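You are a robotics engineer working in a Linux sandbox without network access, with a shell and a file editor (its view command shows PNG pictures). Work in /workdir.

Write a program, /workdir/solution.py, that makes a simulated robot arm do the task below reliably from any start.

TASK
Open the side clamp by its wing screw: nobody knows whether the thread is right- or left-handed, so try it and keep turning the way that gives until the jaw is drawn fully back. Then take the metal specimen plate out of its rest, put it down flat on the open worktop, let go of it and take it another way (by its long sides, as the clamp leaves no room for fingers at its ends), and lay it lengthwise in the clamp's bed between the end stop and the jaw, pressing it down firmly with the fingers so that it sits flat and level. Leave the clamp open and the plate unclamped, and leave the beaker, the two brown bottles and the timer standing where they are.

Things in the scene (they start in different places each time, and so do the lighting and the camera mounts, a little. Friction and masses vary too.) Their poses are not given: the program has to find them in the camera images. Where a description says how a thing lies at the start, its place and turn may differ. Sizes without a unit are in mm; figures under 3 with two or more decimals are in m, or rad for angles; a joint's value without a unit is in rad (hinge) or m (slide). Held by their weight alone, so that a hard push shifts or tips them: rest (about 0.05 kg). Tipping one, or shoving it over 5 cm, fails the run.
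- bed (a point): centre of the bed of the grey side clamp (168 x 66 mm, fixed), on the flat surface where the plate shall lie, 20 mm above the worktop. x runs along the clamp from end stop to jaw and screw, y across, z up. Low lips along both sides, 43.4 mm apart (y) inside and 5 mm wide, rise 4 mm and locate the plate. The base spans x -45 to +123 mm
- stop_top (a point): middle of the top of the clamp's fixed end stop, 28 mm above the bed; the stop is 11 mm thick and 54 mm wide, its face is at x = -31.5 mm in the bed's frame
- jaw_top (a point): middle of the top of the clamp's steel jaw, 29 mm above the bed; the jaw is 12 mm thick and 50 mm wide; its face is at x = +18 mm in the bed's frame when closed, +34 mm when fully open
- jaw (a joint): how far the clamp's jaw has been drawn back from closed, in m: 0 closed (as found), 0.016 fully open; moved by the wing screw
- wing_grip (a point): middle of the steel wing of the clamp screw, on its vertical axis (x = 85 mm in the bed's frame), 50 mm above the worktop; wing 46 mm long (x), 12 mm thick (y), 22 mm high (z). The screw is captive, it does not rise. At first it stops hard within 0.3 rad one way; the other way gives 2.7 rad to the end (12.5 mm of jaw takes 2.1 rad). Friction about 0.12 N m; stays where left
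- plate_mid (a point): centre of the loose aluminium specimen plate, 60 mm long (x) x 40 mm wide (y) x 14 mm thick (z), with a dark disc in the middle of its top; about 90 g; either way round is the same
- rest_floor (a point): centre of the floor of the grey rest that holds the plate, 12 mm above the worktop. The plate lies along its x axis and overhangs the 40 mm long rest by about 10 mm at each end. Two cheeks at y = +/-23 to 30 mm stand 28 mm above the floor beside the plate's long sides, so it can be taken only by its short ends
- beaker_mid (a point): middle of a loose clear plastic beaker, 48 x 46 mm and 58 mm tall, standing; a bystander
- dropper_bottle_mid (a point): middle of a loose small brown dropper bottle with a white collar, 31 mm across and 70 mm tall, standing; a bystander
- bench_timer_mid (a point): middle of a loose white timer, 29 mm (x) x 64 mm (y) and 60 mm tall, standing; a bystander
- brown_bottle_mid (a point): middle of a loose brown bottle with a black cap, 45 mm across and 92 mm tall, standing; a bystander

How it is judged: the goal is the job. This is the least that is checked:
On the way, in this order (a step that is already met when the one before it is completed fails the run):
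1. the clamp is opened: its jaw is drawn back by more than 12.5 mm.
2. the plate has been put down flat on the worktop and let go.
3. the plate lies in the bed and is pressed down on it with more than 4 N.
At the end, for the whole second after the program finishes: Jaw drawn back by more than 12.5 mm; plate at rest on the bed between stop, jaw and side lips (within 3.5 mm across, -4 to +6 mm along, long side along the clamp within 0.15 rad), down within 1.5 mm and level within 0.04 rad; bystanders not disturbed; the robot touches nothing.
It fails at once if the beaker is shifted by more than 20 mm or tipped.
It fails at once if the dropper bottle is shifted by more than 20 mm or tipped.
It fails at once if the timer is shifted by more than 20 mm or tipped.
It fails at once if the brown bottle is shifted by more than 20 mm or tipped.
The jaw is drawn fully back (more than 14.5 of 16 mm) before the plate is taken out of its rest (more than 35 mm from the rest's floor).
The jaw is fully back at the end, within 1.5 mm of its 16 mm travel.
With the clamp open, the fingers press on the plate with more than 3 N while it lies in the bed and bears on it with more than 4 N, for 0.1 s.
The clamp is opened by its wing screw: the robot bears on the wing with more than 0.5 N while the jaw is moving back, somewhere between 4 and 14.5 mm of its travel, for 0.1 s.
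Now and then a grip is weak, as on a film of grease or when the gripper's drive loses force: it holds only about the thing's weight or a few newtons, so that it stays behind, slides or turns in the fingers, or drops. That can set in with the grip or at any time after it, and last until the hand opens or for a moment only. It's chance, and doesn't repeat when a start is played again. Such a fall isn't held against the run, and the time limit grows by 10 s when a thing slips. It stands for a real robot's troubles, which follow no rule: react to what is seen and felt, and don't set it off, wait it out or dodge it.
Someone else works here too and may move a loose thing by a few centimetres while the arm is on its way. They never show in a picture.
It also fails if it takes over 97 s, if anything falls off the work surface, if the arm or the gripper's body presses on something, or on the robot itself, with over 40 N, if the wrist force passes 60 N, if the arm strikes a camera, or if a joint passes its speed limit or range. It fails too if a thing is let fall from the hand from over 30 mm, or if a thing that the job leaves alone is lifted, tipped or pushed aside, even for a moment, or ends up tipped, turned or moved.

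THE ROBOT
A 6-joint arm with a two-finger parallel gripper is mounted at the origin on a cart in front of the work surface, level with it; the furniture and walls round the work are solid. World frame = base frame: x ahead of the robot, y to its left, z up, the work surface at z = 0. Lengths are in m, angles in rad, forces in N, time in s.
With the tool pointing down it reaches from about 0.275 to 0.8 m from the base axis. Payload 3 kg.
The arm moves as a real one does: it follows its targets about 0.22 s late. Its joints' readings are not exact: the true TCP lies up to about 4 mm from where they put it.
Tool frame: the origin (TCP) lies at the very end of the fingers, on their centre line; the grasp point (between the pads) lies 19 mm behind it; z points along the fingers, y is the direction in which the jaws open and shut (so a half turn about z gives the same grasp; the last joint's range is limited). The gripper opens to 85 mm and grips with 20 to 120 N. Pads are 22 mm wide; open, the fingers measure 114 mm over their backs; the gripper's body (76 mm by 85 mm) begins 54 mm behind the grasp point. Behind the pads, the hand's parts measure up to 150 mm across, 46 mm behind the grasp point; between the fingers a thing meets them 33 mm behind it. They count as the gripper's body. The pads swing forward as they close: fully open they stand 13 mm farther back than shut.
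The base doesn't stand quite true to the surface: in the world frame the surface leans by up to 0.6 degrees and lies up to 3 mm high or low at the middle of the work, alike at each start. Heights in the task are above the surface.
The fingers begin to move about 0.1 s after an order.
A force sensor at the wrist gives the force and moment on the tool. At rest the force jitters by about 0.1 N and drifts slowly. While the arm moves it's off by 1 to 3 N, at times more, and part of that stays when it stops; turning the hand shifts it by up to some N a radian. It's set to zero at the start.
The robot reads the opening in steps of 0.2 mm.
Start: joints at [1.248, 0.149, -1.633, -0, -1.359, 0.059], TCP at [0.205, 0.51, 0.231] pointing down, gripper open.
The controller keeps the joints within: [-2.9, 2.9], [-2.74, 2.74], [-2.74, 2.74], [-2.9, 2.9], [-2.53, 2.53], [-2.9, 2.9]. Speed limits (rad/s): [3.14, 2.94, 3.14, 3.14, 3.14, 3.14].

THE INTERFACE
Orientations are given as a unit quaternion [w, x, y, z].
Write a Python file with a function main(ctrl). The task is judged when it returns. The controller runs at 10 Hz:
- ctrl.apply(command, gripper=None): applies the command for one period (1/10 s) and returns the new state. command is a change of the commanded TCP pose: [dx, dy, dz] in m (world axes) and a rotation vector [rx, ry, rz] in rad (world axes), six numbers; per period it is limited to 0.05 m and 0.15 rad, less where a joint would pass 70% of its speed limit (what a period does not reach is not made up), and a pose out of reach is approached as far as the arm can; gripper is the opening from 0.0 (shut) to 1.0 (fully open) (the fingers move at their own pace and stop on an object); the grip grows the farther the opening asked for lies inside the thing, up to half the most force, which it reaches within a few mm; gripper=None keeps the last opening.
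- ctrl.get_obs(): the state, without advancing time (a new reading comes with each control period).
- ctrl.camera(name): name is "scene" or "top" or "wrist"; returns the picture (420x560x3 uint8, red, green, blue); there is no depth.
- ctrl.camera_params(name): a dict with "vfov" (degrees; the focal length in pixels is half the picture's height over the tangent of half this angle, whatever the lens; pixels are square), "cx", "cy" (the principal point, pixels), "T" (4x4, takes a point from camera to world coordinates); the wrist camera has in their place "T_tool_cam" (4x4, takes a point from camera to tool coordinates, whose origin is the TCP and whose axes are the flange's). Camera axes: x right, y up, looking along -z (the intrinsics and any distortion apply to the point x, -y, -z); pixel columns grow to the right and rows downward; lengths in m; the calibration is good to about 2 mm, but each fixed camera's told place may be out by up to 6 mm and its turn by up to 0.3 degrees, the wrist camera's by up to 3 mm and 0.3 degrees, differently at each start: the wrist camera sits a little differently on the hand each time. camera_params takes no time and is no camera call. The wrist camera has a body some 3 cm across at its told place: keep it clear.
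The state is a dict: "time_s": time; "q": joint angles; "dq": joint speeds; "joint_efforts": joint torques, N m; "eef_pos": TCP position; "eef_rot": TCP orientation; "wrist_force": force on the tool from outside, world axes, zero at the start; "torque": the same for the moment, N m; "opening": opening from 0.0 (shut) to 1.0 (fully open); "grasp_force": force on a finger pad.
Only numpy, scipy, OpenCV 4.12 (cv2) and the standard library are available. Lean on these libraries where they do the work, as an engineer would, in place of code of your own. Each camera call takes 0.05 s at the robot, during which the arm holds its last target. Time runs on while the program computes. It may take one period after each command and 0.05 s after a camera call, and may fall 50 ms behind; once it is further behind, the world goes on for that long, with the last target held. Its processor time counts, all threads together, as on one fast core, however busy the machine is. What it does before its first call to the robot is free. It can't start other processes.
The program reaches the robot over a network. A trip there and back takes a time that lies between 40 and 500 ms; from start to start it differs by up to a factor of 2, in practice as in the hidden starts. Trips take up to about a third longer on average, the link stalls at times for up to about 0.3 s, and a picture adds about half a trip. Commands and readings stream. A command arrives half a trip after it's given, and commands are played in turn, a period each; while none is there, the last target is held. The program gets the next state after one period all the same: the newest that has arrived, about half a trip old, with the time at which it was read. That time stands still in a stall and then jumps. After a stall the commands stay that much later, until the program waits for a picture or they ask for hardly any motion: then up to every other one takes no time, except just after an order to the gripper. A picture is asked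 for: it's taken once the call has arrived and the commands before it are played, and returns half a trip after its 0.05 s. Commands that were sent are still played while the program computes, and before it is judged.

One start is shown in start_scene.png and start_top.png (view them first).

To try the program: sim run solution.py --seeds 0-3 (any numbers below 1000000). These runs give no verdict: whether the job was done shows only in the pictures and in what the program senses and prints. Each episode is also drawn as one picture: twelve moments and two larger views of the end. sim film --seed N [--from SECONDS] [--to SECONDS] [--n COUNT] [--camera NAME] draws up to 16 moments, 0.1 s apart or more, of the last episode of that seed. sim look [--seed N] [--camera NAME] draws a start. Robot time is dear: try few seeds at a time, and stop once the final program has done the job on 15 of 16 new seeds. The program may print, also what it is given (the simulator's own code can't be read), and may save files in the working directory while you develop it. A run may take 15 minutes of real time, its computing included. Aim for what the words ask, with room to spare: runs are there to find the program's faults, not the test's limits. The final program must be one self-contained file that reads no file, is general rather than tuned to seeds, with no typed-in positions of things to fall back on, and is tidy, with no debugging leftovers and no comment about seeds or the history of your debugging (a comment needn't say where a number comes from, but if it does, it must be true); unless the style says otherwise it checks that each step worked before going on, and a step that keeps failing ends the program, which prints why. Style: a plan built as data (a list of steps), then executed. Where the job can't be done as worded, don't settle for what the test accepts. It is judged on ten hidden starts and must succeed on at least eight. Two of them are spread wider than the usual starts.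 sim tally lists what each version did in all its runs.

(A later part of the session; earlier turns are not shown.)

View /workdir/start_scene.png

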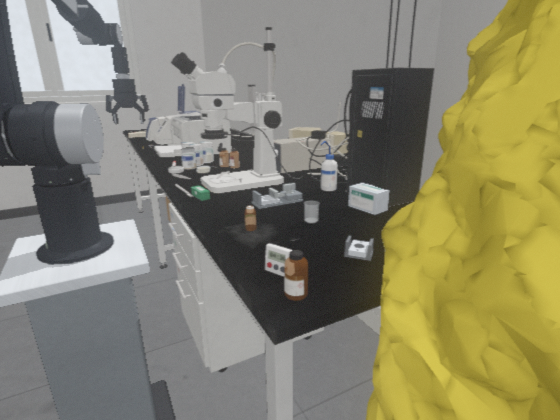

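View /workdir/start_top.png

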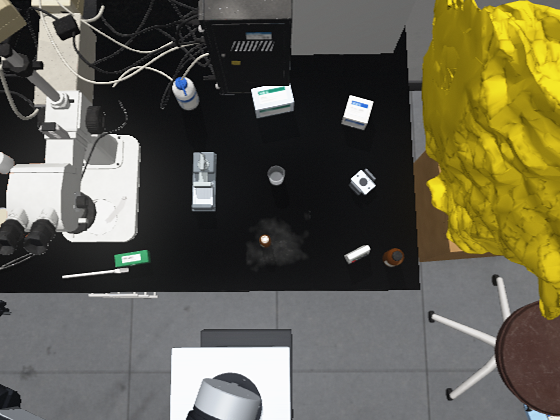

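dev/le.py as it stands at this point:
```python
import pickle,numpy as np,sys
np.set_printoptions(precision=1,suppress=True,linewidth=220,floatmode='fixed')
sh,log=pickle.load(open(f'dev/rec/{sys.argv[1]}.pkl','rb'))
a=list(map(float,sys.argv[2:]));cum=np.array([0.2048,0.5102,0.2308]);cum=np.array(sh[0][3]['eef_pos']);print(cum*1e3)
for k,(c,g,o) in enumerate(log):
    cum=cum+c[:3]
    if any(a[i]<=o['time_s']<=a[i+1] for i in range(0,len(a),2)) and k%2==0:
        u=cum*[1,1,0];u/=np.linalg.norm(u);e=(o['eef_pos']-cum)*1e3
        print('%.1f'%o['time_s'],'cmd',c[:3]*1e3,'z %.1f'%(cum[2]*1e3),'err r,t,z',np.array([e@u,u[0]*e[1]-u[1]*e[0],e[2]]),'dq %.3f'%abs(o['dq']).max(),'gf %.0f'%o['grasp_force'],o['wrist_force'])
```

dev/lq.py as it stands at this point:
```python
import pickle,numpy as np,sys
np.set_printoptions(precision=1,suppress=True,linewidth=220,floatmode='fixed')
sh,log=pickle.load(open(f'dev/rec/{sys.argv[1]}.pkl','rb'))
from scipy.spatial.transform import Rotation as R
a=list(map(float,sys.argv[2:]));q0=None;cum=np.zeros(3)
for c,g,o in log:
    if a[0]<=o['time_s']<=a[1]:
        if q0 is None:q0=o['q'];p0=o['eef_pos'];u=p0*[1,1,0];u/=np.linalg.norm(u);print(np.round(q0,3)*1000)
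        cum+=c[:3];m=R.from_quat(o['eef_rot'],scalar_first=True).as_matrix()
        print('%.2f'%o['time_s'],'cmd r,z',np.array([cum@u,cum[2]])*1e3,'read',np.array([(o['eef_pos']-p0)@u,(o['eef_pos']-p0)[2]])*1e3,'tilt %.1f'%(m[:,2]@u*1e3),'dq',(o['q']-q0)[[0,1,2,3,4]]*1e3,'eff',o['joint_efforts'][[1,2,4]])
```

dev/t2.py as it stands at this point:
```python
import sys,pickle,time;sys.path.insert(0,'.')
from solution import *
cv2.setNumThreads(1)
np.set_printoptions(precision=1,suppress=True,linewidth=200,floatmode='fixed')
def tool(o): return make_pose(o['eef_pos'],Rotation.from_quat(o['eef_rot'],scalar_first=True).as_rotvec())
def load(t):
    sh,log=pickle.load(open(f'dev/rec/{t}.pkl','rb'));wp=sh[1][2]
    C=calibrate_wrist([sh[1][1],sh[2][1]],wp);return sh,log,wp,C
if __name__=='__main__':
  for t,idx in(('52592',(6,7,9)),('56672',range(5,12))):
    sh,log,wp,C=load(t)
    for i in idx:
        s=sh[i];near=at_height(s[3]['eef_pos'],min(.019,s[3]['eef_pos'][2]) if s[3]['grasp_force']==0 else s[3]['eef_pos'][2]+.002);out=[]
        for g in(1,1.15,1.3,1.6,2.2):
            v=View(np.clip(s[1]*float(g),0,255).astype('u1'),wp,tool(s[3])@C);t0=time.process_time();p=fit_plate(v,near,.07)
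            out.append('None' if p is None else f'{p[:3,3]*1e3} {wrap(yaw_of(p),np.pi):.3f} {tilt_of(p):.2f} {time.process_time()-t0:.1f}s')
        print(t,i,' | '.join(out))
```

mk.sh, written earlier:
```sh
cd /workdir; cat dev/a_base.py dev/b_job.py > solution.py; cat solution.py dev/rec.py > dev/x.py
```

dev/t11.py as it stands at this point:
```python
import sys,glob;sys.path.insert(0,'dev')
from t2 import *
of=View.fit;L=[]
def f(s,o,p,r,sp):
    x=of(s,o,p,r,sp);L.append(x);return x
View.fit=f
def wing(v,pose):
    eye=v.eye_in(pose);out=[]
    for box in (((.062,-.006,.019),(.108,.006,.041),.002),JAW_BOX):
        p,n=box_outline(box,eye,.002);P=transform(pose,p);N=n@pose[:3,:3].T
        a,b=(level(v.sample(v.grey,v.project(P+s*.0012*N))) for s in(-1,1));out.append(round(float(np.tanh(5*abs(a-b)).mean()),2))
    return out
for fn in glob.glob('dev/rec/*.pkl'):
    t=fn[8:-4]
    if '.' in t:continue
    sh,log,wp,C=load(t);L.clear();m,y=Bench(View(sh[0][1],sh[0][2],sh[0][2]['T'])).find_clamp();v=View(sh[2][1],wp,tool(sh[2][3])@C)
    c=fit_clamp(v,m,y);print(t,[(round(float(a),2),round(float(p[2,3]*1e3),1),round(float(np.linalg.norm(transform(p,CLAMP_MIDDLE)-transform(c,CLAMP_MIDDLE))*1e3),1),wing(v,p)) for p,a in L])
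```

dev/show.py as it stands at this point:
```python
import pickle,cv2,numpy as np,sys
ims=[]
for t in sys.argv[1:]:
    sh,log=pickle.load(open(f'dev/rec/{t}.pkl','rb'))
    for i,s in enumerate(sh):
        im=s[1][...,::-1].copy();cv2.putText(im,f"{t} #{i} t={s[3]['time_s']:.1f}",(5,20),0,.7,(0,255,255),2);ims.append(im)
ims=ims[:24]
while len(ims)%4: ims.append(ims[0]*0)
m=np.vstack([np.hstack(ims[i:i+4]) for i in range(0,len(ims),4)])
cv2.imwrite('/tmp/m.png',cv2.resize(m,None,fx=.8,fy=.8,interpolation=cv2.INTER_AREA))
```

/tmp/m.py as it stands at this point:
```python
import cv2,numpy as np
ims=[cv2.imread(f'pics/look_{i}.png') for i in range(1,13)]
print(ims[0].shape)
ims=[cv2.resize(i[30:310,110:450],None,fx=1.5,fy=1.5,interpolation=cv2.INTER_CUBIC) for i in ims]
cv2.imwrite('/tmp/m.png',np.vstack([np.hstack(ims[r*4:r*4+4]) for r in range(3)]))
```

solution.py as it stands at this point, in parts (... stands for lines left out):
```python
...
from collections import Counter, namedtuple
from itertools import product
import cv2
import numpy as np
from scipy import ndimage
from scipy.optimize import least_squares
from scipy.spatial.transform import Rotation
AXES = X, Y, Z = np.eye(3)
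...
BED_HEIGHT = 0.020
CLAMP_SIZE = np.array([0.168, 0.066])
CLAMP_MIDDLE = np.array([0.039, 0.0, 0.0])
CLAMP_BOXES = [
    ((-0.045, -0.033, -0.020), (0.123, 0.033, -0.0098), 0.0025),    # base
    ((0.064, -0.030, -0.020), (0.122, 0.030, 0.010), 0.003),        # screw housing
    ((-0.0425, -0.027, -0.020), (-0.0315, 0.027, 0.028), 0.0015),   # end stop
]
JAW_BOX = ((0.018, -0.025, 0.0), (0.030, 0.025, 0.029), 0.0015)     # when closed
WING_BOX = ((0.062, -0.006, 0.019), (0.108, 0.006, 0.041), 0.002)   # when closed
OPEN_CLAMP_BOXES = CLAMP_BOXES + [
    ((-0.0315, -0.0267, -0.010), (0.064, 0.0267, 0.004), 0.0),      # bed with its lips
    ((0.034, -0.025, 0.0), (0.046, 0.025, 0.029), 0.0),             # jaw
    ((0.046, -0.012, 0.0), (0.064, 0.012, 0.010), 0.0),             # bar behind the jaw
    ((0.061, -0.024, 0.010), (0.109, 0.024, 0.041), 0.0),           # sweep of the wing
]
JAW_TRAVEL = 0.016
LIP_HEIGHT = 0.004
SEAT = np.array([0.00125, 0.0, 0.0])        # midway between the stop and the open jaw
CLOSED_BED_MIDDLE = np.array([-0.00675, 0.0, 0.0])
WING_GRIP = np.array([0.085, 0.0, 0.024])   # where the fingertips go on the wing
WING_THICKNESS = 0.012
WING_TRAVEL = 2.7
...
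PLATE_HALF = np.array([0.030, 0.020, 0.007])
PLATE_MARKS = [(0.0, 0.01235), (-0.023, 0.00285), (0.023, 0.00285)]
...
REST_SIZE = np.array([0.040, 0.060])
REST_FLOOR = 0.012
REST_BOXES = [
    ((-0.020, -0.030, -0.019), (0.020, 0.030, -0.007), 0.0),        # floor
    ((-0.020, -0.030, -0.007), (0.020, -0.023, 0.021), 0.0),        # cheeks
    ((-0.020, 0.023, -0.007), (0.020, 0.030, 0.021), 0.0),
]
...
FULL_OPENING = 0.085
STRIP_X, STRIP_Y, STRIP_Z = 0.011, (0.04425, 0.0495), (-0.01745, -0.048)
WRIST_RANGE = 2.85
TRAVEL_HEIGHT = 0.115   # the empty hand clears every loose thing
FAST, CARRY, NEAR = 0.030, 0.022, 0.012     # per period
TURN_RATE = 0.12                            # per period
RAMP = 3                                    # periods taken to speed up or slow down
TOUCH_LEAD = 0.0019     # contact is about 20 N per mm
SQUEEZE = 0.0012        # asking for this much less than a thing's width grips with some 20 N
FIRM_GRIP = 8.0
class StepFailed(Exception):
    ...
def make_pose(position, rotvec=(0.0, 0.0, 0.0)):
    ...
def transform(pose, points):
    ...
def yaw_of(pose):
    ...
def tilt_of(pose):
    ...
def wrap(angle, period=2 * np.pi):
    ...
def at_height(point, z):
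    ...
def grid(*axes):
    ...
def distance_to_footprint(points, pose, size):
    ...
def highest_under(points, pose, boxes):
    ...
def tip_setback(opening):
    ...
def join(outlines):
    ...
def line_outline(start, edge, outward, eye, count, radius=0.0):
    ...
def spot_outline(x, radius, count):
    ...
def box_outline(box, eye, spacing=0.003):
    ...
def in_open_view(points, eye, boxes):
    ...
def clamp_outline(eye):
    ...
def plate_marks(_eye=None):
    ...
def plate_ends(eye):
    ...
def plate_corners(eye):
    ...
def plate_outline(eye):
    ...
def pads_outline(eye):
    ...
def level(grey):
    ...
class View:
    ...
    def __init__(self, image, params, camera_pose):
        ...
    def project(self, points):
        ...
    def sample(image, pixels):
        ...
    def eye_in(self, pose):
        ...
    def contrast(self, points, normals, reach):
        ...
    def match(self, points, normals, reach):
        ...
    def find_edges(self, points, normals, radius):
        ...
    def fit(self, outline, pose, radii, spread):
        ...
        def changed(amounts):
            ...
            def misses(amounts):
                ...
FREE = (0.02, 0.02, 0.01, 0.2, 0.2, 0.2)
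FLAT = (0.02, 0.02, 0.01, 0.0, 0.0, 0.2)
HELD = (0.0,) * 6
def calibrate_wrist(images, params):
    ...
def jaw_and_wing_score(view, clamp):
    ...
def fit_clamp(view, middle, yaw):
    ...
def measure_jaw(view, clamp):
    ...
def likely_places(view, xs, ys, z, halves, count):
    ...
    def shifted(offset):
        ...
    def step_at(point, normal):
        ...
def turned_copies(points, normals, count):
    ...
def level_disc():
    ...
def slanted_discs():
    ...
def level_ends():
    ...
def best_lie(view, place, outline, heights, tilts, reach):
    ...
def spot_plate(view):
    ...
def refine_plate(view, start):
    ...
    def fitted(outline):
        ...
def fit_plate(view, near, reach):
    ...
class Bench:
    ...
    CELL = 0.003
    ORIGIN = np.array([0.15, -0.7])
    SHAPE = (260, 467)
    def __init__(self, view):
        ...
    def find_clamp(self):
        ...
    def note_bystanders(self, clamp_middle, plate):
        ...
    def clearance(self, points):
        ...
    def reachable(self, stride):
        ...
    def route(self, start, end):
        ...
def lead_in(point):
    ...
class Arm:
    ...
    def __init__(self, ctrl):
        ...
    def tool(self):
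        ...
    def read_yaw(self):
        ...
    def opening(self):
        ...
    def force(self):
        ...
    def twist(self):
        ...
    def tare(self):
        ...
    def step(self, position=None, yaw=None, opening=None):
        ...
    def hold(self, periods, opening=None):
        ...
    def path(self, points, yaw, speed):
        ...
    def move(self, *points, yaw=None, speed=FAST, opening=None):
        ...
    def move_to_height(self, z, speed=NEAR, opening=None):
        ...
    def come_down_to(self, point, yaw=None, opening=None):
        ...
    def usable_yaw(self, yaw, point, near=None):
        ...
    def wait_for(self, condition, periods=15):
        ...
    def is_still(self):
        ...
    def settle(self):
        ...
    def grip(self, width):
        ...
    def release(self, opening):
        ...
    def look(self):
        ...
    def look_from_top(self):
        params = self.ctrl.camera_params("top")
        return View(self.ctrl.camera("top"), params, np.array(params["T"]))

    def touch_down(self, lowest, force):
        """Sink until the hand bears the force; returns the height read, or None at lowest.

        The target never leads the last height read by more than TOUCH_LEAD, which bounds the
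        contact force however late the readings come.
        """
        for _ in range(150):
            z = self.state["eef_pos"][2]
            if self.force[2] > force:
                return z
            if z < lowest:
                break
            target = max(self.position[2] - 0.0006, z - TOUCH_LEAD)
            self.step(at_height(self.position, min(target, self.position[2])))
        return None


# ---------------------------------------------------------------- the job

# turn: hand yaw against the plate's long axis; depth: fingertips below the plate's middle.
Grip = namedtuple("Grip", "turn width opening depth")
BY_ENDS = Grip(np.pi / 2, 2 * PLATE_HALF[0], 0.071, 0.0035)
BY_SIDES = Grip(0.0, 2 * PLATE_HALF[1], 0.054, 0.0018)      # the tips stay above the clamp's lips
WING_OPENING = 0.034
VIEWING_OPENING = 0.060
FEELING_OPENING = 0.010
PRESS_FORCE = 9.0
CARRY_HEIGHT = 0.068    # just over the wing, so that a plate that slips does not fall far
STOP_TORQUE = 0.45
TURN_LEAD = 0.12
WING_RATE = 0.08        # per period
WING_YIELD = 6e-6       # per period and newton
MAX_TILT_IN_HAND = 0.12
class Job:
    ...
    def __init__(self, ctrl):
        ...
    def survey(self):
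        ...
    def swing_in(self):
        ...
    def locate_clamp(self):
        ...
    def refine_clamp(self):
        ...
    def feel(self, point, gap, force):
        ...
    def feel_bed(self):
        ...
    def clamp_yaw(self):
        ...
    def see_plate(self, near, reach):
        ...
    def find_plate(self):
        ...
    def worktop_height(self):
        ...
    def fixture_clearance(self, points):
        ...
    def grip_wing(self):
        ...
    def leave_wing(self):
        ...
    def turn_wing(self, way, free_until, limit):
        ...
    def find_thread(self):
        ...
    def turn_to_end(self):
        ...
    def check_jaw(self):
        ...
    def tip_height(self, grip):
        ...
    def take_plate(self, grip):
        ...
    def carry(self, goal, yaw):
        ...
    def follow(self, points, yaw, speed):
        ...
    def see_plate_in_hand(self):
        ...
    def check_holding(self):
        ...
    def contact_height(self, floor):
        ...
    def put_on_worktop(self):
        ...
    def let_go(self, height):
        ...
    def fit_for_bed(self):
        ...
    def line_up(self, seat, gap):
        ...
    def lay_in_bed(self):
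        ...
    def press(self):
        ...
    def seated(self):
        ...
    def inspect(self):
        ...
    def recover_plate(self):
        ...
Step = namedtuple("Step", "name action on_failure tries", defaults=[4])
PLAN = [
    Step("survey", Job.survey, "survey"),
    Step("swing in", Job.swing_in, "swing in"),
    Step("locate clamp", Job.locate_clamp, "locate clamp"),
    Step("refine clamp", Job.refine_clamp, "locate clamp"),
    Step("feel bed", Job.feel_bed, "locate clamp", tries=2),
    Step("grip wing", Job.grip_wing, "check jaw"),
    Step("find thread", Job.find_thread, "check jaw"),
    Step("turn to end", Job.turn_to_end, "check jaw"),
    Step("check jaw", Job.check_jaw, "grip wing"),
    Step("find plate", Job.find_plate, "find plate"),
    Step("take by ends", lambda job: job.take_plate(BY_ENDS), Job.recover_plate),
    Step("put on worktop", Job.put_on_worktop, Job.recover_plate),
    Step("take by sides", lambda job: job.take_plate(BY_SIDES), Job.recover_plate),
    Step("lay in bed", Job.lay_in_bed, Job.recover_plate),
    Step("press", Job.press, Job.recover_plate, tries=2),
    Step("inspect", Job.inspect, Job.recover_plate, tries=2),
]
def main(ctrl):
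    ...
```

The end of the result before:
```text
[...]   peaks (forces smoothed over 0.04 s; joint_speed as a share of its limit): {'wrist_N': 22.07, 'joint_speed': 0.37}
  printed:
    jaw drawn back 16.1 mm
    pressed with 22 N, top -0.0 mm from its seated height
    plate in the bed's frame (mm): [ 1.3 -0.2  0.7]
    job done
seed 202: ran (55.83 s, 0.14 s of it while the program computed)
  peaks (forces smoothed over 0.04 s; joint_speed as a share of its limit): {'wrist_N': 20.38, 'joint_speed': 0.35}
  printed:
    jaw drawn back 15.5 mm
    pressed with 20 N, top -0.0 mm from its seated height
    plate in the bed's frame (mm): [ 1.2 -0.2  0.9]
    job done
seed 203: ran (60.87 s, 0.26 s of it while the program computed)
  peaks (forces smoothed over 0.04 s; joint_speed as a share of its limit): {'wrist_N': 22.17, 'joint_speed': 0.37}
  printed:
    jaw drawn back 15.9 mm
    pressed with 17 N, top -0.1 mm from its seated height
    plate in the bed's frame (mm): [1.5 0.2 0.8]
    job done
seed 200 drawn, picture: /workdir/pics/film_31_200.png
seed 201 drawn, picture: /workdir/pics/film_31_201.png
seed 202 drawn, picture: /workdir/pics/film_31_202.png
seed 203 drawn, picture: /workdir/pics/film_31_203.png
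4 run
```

```bash
cd /workdir; md5sum solution.py; grep -E '^(def|class) ' solution.py | sort | uniq -d; sim run solution.py --seeds 204-209 | grep -v ': done' | grep -v 'printed'
```

```text
41bfb25e33ebb7fa658d183a2d0ea773  solution.py
seed 204: ran (63.22 s, 0.12 s of it while the program computed)
  peaks (forces smoothed over 0.04 s; joint_speed as a share of its limit): {'wrist_N': 18.1, 'joint_speed': 0.54}
    jaw drawn back 16.1 mm
    pressed with 18 N, top -0.1 mm from its seated height
    plate in the bed's frame (mm): [1.4 0.  1. ]
    job done
seed 205: ran (64.06 s, 0.14 s of it while the program computed)
  peaks (forces smoothed over 0.04 s; joint_speed as a share of its limit): {'wrist_N': 20.12, 'joint_speed': 0.45}
    jaw drawn back 16.1 mm
    pressed with 20 N, top -0.1 mm from its seated height
    plate in the bed's frame (mm): [1.1 0.2 0.5]
    job done
seed 206: ran (81.13 s, 0.12 s of it while the program computed)
  peaks (forces smoothed over 0.04 s; joint_speed as a share of its limit): {'wrist_N': 21.63, 'joint_speed': 0.36}
    jaw drawn back 16.2 mm
     72.3 s  press: failed, the plate was not felt in the bed
    pressed with 18 N, top -0.1 mm from its seated height
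    plate in the bed's frame (mm): [1.1 1.1 0.8]
    job done
seed 207: ran (58.28 s, 0.12 s of it while the program computed)
  peaks (forces smoothed over 0.04 s; joint_speed as a share of its limit): {'wrist_N': 20.14, 'joint_speed': 0.35}
    jaw drawn back 15.9 mm
    pressed with 16 N, top -0.0 mm from its seated height
    plate in the bed's frame (mm): [1.  0.1 0.7]
    job done
seed 208: ran (57.73 s, 0.12 s of it while the program computed)
  peaks (forces smoothed over 0.04 s; joint_speed as a share of its limit): {'wrist_N': 21.08, 'joint_speed': 0.43}
    jaw drawn back 16.2 mm
    pressed with 20 N, top -0.0 mm from its seated height
    plate in the bed's frame (mm): [1.2 0.2 0.8]
    job done
seed 209: ran (56.4 s, 0.12 s of it while the program computed)
  peaks (forces smoothed over 0.04 s; joint_speed as a share of its limit): {'wrist_N': 17.3, 'joint_speed': 0.35}
    jaw drawn back 16.2 mm
    pressed with 17 N, top -0.1 mm from its seated height
    plate in the bed's frame (mm): [1.5 0.2 0.5]
    job done
seed 204 drawn, picture: /workdir/pics/film_37_204.png
seed 205 drawn, picture: /workdir/pics/film_37_205.png
seed 206 drawn, picture: /workdir/pics/film_37_206.png
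seed 207 drawn, picture: /workdir/pics/film_37_207.png
seed 208 drawn, picture: /workdir/pics/film_37_208.png
seed 209 drawn, picture: /workdir/pics/film_37_209.png
6 run
```

```bash
cd /workdir; sim run dev/x.py --seeds 206 | tee /tmp/o.txt | tail -14; T=$(grep -o 'tag [0-9]*' /tmp/o.txt | cut -c5-); python3 dev/le.py $T 50 60; python3 dev/lq.py $T 55 58 | cut -c1-150 | awk 'NR%3==1'
```

```text
     25.1 s  check jaw: done
     27.5 s  find plate: done
     31.2 s  take by ends: done
     39.4 s  put on worktop: done
     45.2 s  take by sides: done
     54.0 s  lay in bed: done
    pressed with 15 N, top -0.0 mm from its seated height
     58.5 s  press: done
    plate in the bed's frame (mm): [0.7 0.8 0.5]
     59.5 s  inspect: done
    job done
    tag 81768
seed 206 drawn, picture: /workdir/pics/film_38_206.png
1 run
[204.8 510.2 230.8]
50.0 cmd [0.0 0.0 0.0] z 37.0 err r,t,z [0.2 0.0 0.8] dq 0.005 gf 19 [ 0.3  0.1 -1.1]
50.4 cmd [ 0.0  0.0 -0.8] z 36.1 err r,t,z [0.2 0.0 1.4] dq 0.001 gf 19 [ 0.2  0.0 -1.0]
50.6 cmd [ 0.0  0.0 -1.7] z 32.8 err r,t,z [0.2 0.0 4.2] dq 0.017 gf 19 [ 0.1  0.6 -1.0]
50.8 cmd [0.0 0.0 0.0] z 32.0 err r,t,z [0.1 0.0 2.6] dq 0.022 gf 19 [-0.2  0.0 -0.9]
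51.0 cmd [0.0 0.0 0.0] z 32.0 err r,t,z [0.0 0.0 0.8] dq 0.006 gf 19 [ 0.3  0.3 -0.6]
51.2 cmd [ 0.0  0.0 -0.6] z 31.4 err r,t,z [0.2 0.0 1.2] dq 0.002 gf 19 [ 0.2  0.1 -0.5]
51.4 cmd [ 0.0  0.0 -0.1] z 30.7 err r,t,z [0.2 0.0 1.6] dq 0.007 gf 19 [ 0.1  0.3 -0.6]
51.6 cmd [ 0.0  0.0 -0.5] z 29.9 err r,t,z [0.1 0.4 1.5] dq 0.005 gf 19 [ 0.3  0.3 -1.2]
51.8 cmd [ 0.0  0.0 -0.3] z 29.2 err r,t,z [0.1 0.4 1.6] dq 0.009 gf 19 [ 0.1  0.2 -0.8]
52.0 cmd [ 0.0  0.0 -0.4] z 28.5 err r,t,z [0.1 0.4 1.5] dq 0.005 gf 19 [ 0.1  0.1 -1.0]
52.2 cmd [ 0.0  0.0 -0.3] z 27.8 err r,t,z [0.1 0.4 1.5] dq 0.007 gf 19 [ 0.2 -0.1 -0.9]
52.4 cmd [0.0 0.0 0.0] z 27.4 err r,t,z [0.1 0.4 1.2] dq 0.004 gf 19 [ 0.2 -0.0 -1.0]
52.6 cmd [ 0.0  0.0 -0.3] z 26.5 err r,t,z [0.1 0.4 1.7] dq 0.006 gf 19 [ 0.1  0.2 -0.9]
52.8 cmd [ 0.0  0.0 -0.4] z 25.9 err r,t,z [0.1 0.9 1.4] dq 0.007 gf 19 [ 0.2  0.2 -0.9]
53.0 cmd [ 0.0  0.0 -0.3] z 25.2 err r,t,z [0.1 1.1 1.6] dq 0.003 gf 20 [-0.5  0.3  2.1]
53.2 cmd [0.0 0.0 1.9] z 26.8 err r,t,z [ 0.1  1.0 -0.0] dq 0.001 gf 21 [-1.5  0.4 10.8]
53.4 cmd [0.0 0.0 0.0] z 26.8 err r,t,z [ 0.0  1.0 -0.2] dq 0.014 gf 0 [-0.7 -0.1  0.4]
53.6 cmd [0.0 0.0 3.4] z 30.1 err r,t,z [ 0.1  1.1 -3.6] dq 0.002 gf 0 [0.1 0.1 0.3]
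53.8 cmd [ 0.0  0.0 10.1] z 46.9 err r,t,z [  0.1   1.0 -20.3] dq 0.002 gf 0 [0.0 0.1 0.3]
54.0 cmd [0.0 0.0 3.4] z 56.9 err r,t,z [ -3.0   0.9 -26.2] dq 0.152 gf 0 [-0.2 -0.5 -0.5]
54.2 cmd [1.1 0.1 0.0] z 56.9 err r,t,z [-4.2  1.0 -8.1] dq 0.093 gf 0 [0.6 0.5 0.2]
54.4 cmd [0.0 0.0 0.0] z 56.9 err r,t,z [-2.5  1.2 -1.0] dq 0.034 gf 0 [ 0.0  0.6 -0.4]
54.6 cmd [0.0 0.0 0.0] z 56.9 err r,t,z [0.0 1.3 1.9] dq 0.019 gf 0 [ 0.1 -0.0  0.1]
54.8 cmd [0.0 0.0 0.0] z 56.9 err r,t,z [0.8 1.3 2.6] dq 0.003 gf 0 [0.2 0.1 0.1]
55.0 cmd [-0.5 -0.1 -3.0] z 53.9 err r,t,z [1.4 0.9 5.8] dq 0.015 gf 0 [-0.0  0.1  0.2]
55.2 cmd [-1.0 -0.1 -6.0] z 41.9 err r,t,z [ 2.7  0.9 15.7] dq 0.020 gf 0 [ 0.4  0.5 -0.2]
55.4 cmd [0.0 0.0 0.0] z 38.9 err r,t,z [ 4.8  1.0 13.4] dq 0.135 gf 0 [0.6 0.2 0.6]
55.6 cmd [0.0 0.0 0.0] z 38.9 err r,t,z [1.2 0.3 3.6] dq 0.046 gf 0 [0.1 0.6 0.1]
55.8 cmd [0.0 0.0 0.0] z 38.9 err r,t,z [ 0.5 -0.2  1.3] dq 0.010 gf 0 [0.1 0.0 0.3]
56.0 cmd [0.0 0.0 0.0] z 38.9 err r,t,z [ 0.3 -0.2  0.9] dq 0.004 gf 0 [0.1 0.3 0.3]
56.2 cmd [ 0.0  0.0 -0.5] z 37.8 err r,t,z [ 0.2 -0.2  1.8] dq 0.002 gf 0 [0.2 0.3 0.1]
56.4 cmd [ 0.0  0.0 -0.1] z 37.5 err r,t,z [ 0.2 -0.2  1.5] dq 0.009 gf 0 [0.4 0.4 0.3]
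56.5 cmd [ 0.0  0.0 -0.5] z 36.7 err r,t,z [ 0.1 -0.2  1.9] dq 0.006 gf 0 [0.2 0.1 0.3]
56.8 cmd [ 0.0  0.0 -0.4] z 36.2 err r,t,z [ 0.2 -0.2  1.6] dq 0.007 gf 0 [ 0.1 -0.3  0.0]
57.0 cmd [ 0.0  0.0 -0.3] z 35.7 err r,t,z [ 0.1 -0.2  1.5] dq 0.007 gf 0 [-0.1 -0.1  0.4]
57.2 cmd [ 0.0  0.0 -0.4] z 34.9 err r,t,z [ 0.2 -0.2  1.6] dq 0.008 gf 0 [-0.0  0.1  0.2]
57.4 cmd [ 0.0  0.0 -0.3] z 34.3 err r,t,z [ 0.2 -0.2  1.9] dq 0.002 gf 4 [-1.0  0.2  7.5]
57.6 cmd [0.0 0.0 0.0] z 34.3 err r,t,z [ 0.2 -0.2  1.8] dq 0.012 gf 7 [-2.7  0.1 14.4]
57.8 cmd [0.0 0.0 0.0] z 34.3 err r,t,z [ 0.4 -0.2  1.9] dq 0.002 gf 7 [-2.5 -0.2 15.0]
58.0 cmd [0.0 0.0 0.0] z 34.3 err r,t,z [ 0.4 -0.2  1.8] dq 0.002 gf 8 [-2.7 -0.3 15.4]
58.2 cmd [ 0.0  0.0 10.2] z 49.5 err r,t,z [  0.4  -0.2 -13.4] dq 0.002 gf 8 [-2.7 -0.2 15.3]
58.4 cmd [ 0.0  0.0 10.2] z 74.9 err r,t,z [ -1.1  -0.3 -37.6] dq 0.167 gf 0 [ 0.4  0.4 -0.4]
58.6 cmd [0.0 0.0 0.0] z 80.0 err r,t,z [ -3.5  -0.4 -20.7] dq 0.181 gf 0 [ 0.2  0.1 -0.1]
58.8 cmd [0.0 0.0 0.0] z 80.0 err r,t,z [ 0.1 -0.2 -2.9] dq 0.058 gf 0 [-0.0  0.2  0.5]
59.0 cmd [0.0 0.0 0.0] z 80.0 err r,t,z [-0.3 -0.2 -0.7] dq 0.012 gf 0 [ 0.0 -0.0  0.1]
59.2 cmd [0.0 0.0 0.0] z 80.0 err r,t,z [-0.0 -0.2  0.1] dq 0.002 gf 0 [ 0.1  0.1 -0.1]
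[  188.0   416.0 -1674.0    -1.0 -1049.0   340.0]
55.27 cmd r,z [ -2.5 -15.0] read [-0.9 -2.8] tilt -2.3 dq [0.0 4.8 0.0 0.0 0.5] eff [-5.3 12.8  3.5]
55.58 cmd r,z [ -2.5 -15.0] read [ -2.4 -16.2] tilt -0.0 dq [ -0.8  18.0 -12.8  -0.0  28.7] eff [-11.8   8.3   2.2]
55.88 cmd r,z [ -2.5 -15.0] read [ -3.1 -18.6] tilt 0.4 dq [ -1.6  19.5 -16.5   0.0  34.4] eff [-8.9  6.5  2.2]
56.17 cmd r,z [ -2.5 -16.1] read [ -3.4 -19.1] tilt 0.1 dq [ -1.6  19.8 -17.2   0.0  35.0] eff [-8.8  6.3  2.3]
56.48 cmd r,z [ -2.5 -16.7] read [ -3.4 -20.1] tilt -0.0 dq [ -1.6  21.1 -17.7   0.0  36.7] eff [-9.1  6.4  2.2]
56.77 cmd r,z [ -2.5 -17.7] read [ -3.4 -20.8] tilt 0.1 dq [ -1.6  22.1 -17.9   0.0  38.0] eff [-8.7  6.3  2.3]
57.08 cmd r,z [ -2.5 -18.7] read [ -3.5 -21.9] tilt -0.0 dq [ -1.6  23.6 -18.4  -0.0  39.9] eff [-8.9  6.4  2.3]
57.38 cmd r,z [ -2.5 -19.6] read [ -3.4 -22.5] tilt 0.0 dq [ -1.6  24.5 -18.5  -0.0  41.0] eff [-5.2  5.7  2.8]
57.67 cmd r,z [ -2.5 -19.6] read [ -3.2 -22.5] tilt 0.6 dq [ -1.6  24.7 -18.4  -0.1  41.7] eff [-1.8  5.1  3.1]
57.98 cmd r,z [ -2.5 -19.6] read [ -3.2 -22.5] tilt 0.6 dq [ -1.6  24.7 -18.4  -0.1  41.7] eff [-1.5  5.0  3.2]
```

```bash
cd /workdir; python3 - <<'E'
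s=open('dev/a_base.py').read()
def rep(a,b):
    global s
    assert s.count(a)==1,(s.count(a),a); s=s.replace(a,b)
rep('''        The target never leads the last height read by more than TOUCH_LEAD, which bounds the
        contact force however late the readings come.
        """
        for _ in range(150):
            z = self.state["eef_pos"][2]
            if self.force[2] > force:
                return z
            if z < lowest:
                break
            target = max(self.position[2] - 0.0006, z - TOUCH_LEAD)
            self.step(at_height(self.position, min(target, self.position[2])))
        return None
''','''        Once the target leads the last height read by TOUCH_LEAD it only creeps on.  That keeps
        the contact gentle when readings come late, and still frees a joint that sticks.
        """
        for _ in range(100):
            z = self.state["eef_pos"][2]
            if self.force[2] > force:
                return z
            if z < lowest:
                break
            sink = np.clip(self.position[2] - (z - TOUCH_LEAD), 0.00005, 0.0006)
            self.step(self.position - sink * Z)
        return None
''')
open('dev/a_base.py','w').write(s)
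E
sh dev/mk.sh; md5sum solution.py; sim run solution.py --seeds 300-304 | grep -v ': done' | grep -v 'printed'; sim film --seed 300 --camera top --n 2
```

```text
c0917ae834c70f3af4da3cdf66de7dca  solution.py
seed 300: stopped at 26.37 s: the arm or the gripper's body pressed on something with over 40 N (arm wrist1 on microscope_c2) (26.37 s, 0.12 s of it while the program computed)
  peaks (forces smoothed over 0.04 s; joint_speed as a share of its limit): {'wrist_N': 18.02, 'joint_speed': 0.28}
    jaw drawn back 16.4 mm
seed 301: ran (60.48 s, 0.13 s of it while the program computed)
  peaks (forces smoothed over 0.04 s; joint_speed as a share of its limit): {'wrist_N': 21.28, 'joint_speed': 0.39}
    jaw drawn back 16.0 mm
    pressed with 21 N, top -0.0 mm from its seated height
    plate in the bed's frame (mm): [1.3 0.2 0.6]
    job done
seed 302: ran (60.23 s, 0.13 s of it while the program computed)
  peaks (forces smoothed over 0.04 s; joint_speed as a share of its limit): {'wrist_N': 20.22, 'joint_speed': 0.51}
    jaw drawn back 15.9 mm
    pressed with 19 N, top -0.0 mm from its seated height
    plate in the bed's frame (mm): [ 0.9 -0.3  1. ]
    job done
seed 303: ran (55.95 s, 0.11 s of it while the program computed)
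  peaks (forces smoothed over 0.04 s; joint_speed as a share of its limit): {'wrist_N': 17.23, 'joint_speed': 0.35}
    jaw drawn back 16.3 mm
    pressed with 17 N, top -0.1 mm from its seated height
    plate in the bed's frame (mm): [ 1.5 -0.3  0.5]
    job done
seed 304: ran (9.92 s, 0.36 s of it while the program computed)
  peaks (forces smoothed over 0.04 s; joint_speed as a share of its limit): {'wrist_N': 1.05, 'joint_speed': 0.53}
      4.8 s  locate clamp: failed, the clamp's outline does not fit the wrist picture
      6.0 s  locate clamp: failed, the clamp's outline does not fit the wrist picture
      7.3 s  locate clamp: failed, the clamp's outline does not fit the wrist picture
      8.5 s  locate clamp: failed, the clamp's outline does not fit the wrist picture
    giving up: 'locate clamp' keeps failing
seed 300 drawn, picture: /workdir/pics/film_43_300.png
seed 301 drawn, picture: /workdir/pics/film_43_301.png
seed 302 drawn, picture: /workdir/pics/film_43_302.png
seed 303 drawn, picture: /workdir/pics/film_43_303.png
seed 304 drawn, picture: /workdir/pics/film_43_304.png
5 run
picture: /workdir/pics/part_1_300.png
```

View /workdir/pics/film_43_300.png

View /workdir/pics/film_43_304.png

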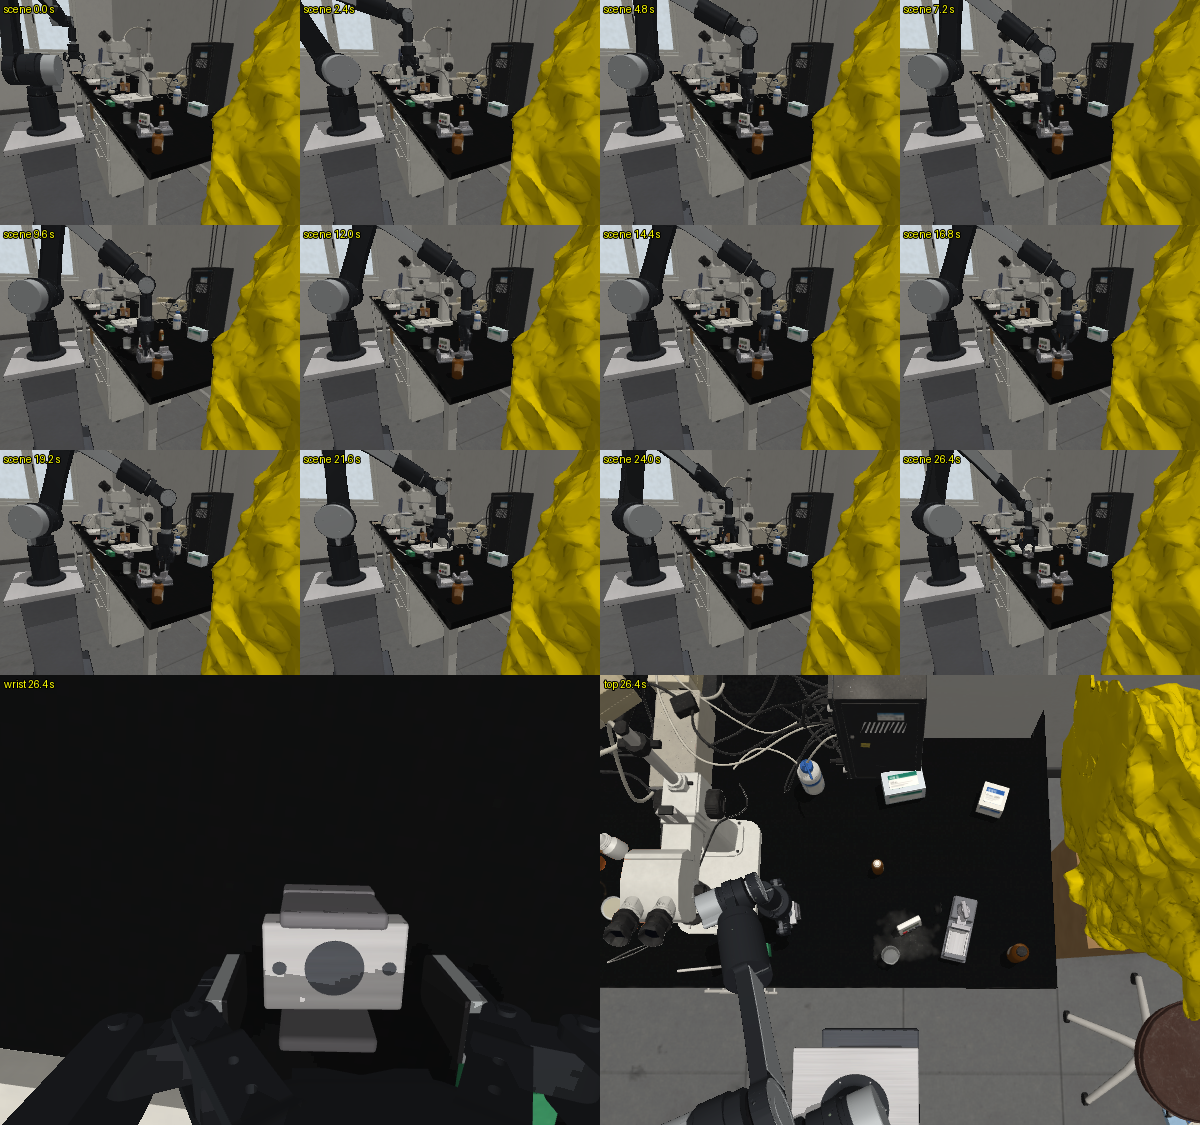

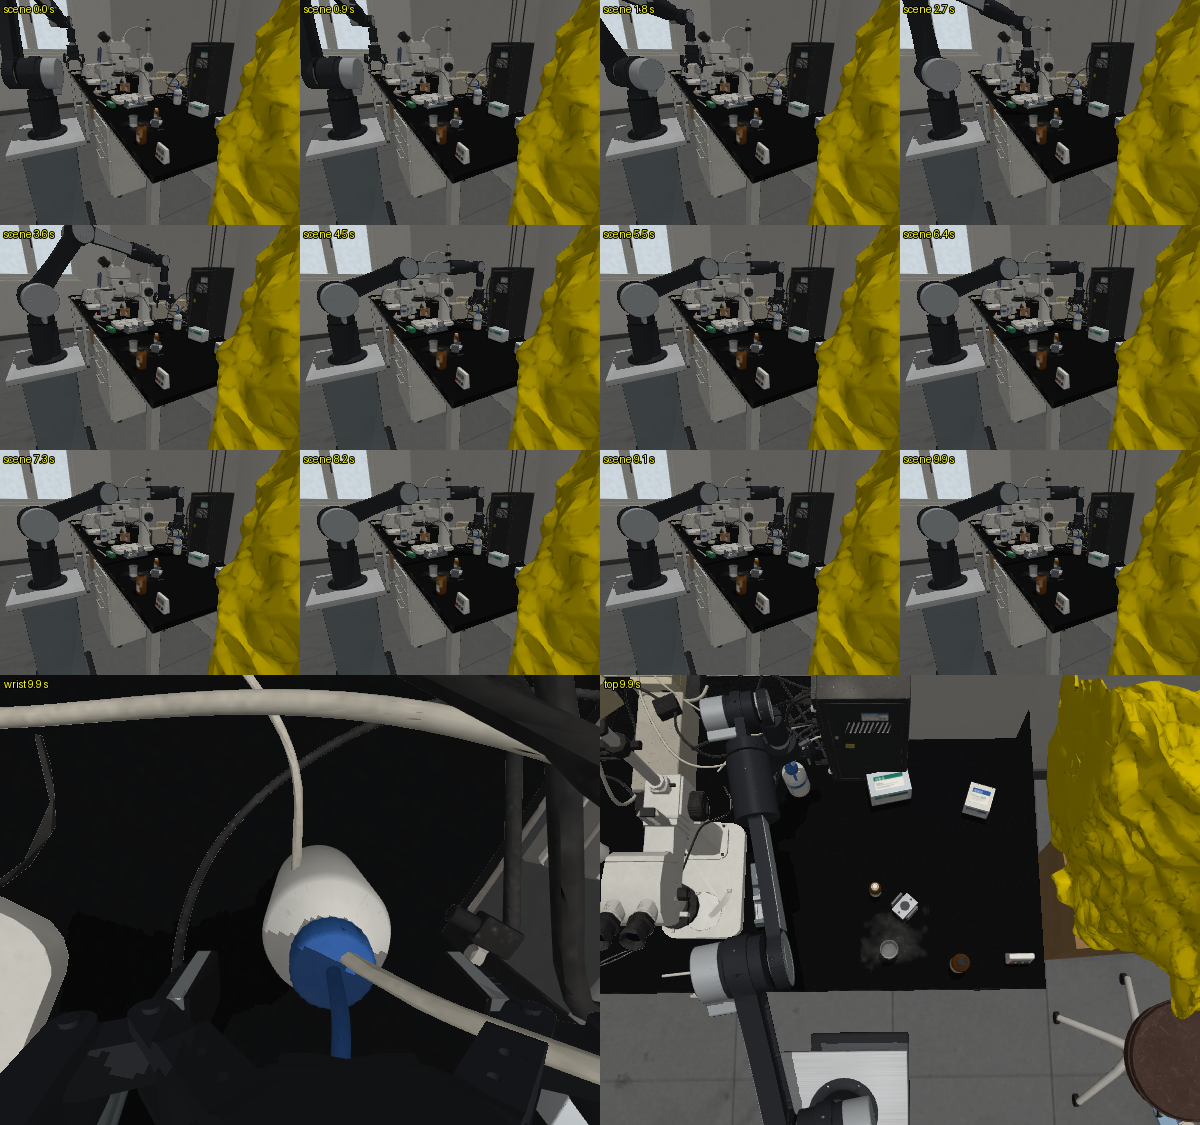

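```bash
cd /workdir; (cat solution.py; cat <<'E'
def main(ctrl):
    job=Job(ctrl);job.survey();job.swing_in();job.locate_clamp();job.find_plate();print('plate',job.plate[:3,3],yaw_of(job.plate))
    ctrl.camera('top');ctrl.camera('scene');print(job.arm.state['q'],job.arm.state['eef_pos'])
E
cat dev/rec.py) > dev/g.py; sim run dev/g.py --seeds 300 | tee /tmp/o.txt; sim look --seed 304 --camera top | tee /tmp/l.txt
cat > dev/k.py <<'E'
import sys,glob,re;sys.path.insert(0,'dev')
from t2 import *
np.set_printoptions(precision=3)
Q=[];P=[]
for fn in glob.glob('dev/rec/*.pkl'):
    sh,log=pickle.load(open(fn,'rb'));Q+=[l[2]['q'] for l in log[::7]];P+=[l[2]['eef_pos'] for l in log[::7]]
    low=[l[2]['eef_pos'] for l in log if l[2]['eef_pos'][2]<.03]
    if low:print(fn,'leftmost low TCP',max(low,key=lambda p:p[1]))
Q=np.array(Q);P=np.array(P)
def fk(x):
    d1,a,b,c,o=x;q1,q2,q3,q5=Q[:,0],Q[:,1],Q[:,2],Q[:,4]
    r=a*np.sin(q2)+b*np.sin(q2-q3)+c*np.sin(q2-q3-q5);z=d1+a*np.cos(q2)+b*np.cos(q2-q3)+c*np.cos(q2-q3-q5)
    return np.c_[r*np.cos(q1)-o*np.sin(q1),r*np.sin(q1)+o*np.cos(q1),z]
r=least_squares(lambda x:(fk(x)-P).ravel(),[.2,.5,.5,.3,0]);print(r.x,abs(r.fun).max())
t=re.search(r'tag (\d+)',open('/tmp/o.txt').read())[1];sh,log=pickle.load(open(f'dev/rec/{t}.pkl','rb'))
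z=lambda i,k:cv2.resize(i[...,::-1],None,fx=k,fy=k,interpolation=cv2.INTER_CUBIC)
l=cv2.imread(open('/tmp/l.txt').read().split()[-1])[...,::-1]
cv2.imwrite('/tmp/m.png',np.vstack([np.hstack([z(sh[0][1][110:310,0:220],4),z(sh[-2][1][110:310,0:220],4)]),np.hstack([z(sh[-1][1][20:220,130:350],4),z(l[110:310,0:220],4)])]))
E
python3 dev/k.py
```

View /tmp/m.png

```text
seed 300: ran (8.9 s, 0.07 s of it while the program computed)
  peaks (forces smoothed over 0.04 s; joint_speed as a share of its limit): {'wrist_N': 1.02, 'joint_speed': 0.45}
  printed:
    plate [0.4902 0.1838 0.0211] 0.16341236053309466
    [ 0.411   0.1859 -1.8345  0.0001 -1.1202  1.8421] [0.4934 0.1798 0.1156]
    tag 02887
seed 300 drawn, picture: /workdir/pics/film_44_300.png
1 run
picture: /workdir/pics/look_39.png
dev/rec/46131.pkl leftmost low TCP [0.420 0.159 0.030]
dev/rec/94870.pkl leftmost low TCP [ 0.528 -0.024  0.017]
dev/rec/09834.pkl leftmost low TCP [ 0.569 -0.275  0.026]
dev/rec/97579.pkl leftmost low TCP [0.501 0.168 0.029]
dev/rec/52881.pkl leftmost low TCP [0.473 0.170 0.029]
dev/rec/81768.pkl leftmost low TCP [0.575 0.079 0.025]
dev/rec/61204.pkl leftmost low TCP [0.468 0.118 0.026]
dev/rec/08100.pkl leftmost low TCP [ 0.569 -0.040  0.022]
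dev/rec/66792.pkl leftmost low TCP [ 0.582 -0.036  0.027]
dev/rec/36272.pkl leftmost low TCP [0.496 0.081 0.027]
dev/rec/68777.pkl leftmost low TCP [0.541 0.163 0.014]
dev/rec/56672.pkl leftmost low TCP [0.552 0.036 0.030]
[ 0.283  0.377  0.504  0.319 -0.032] 0.0004100528241630652
```

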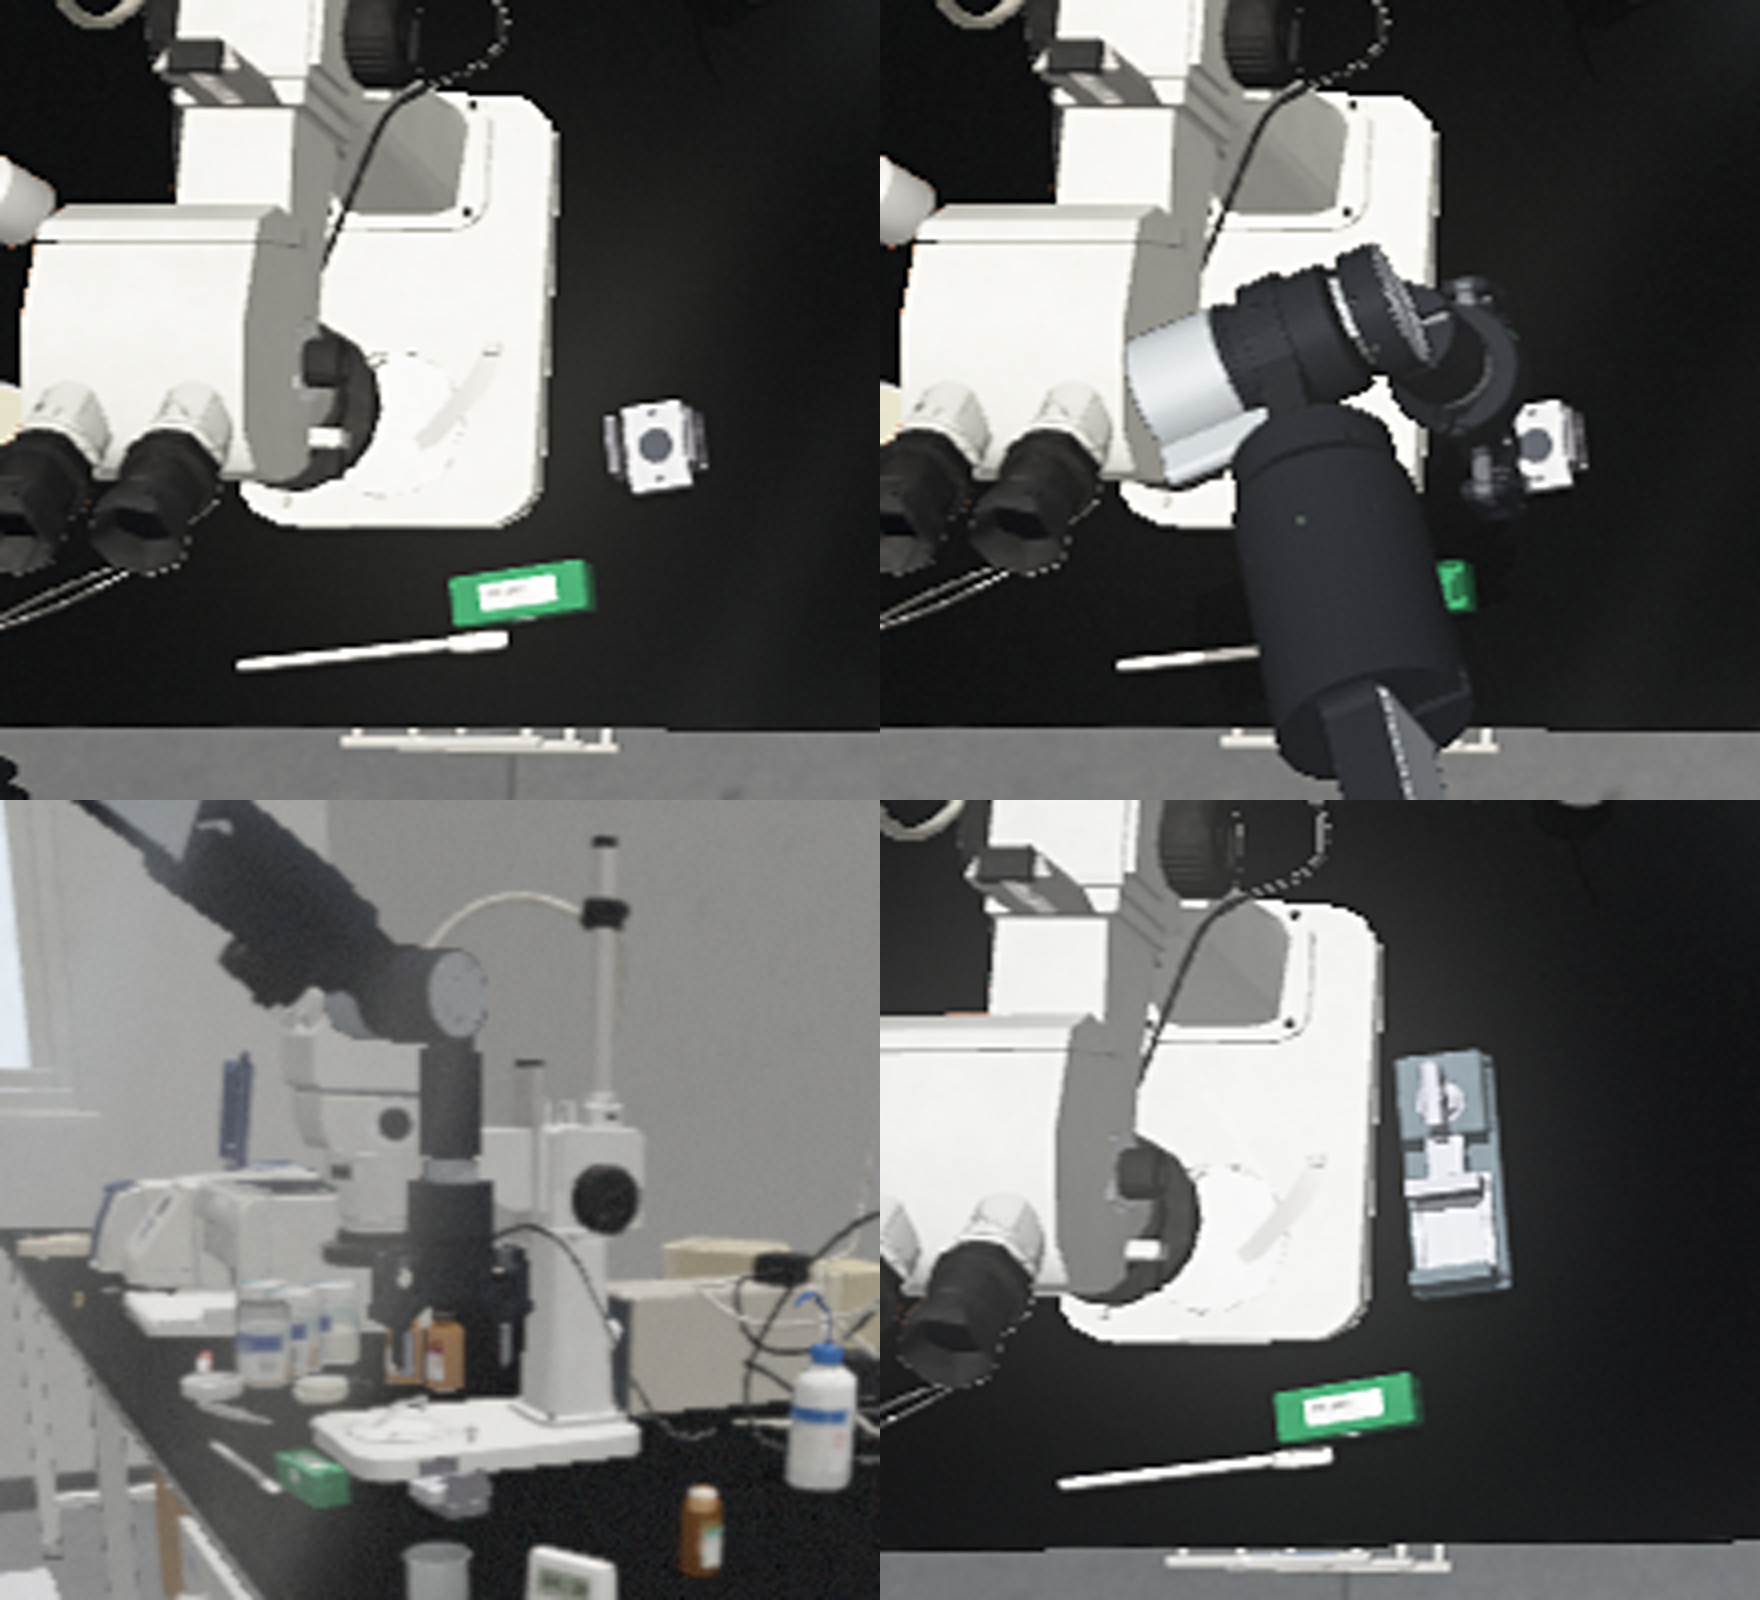

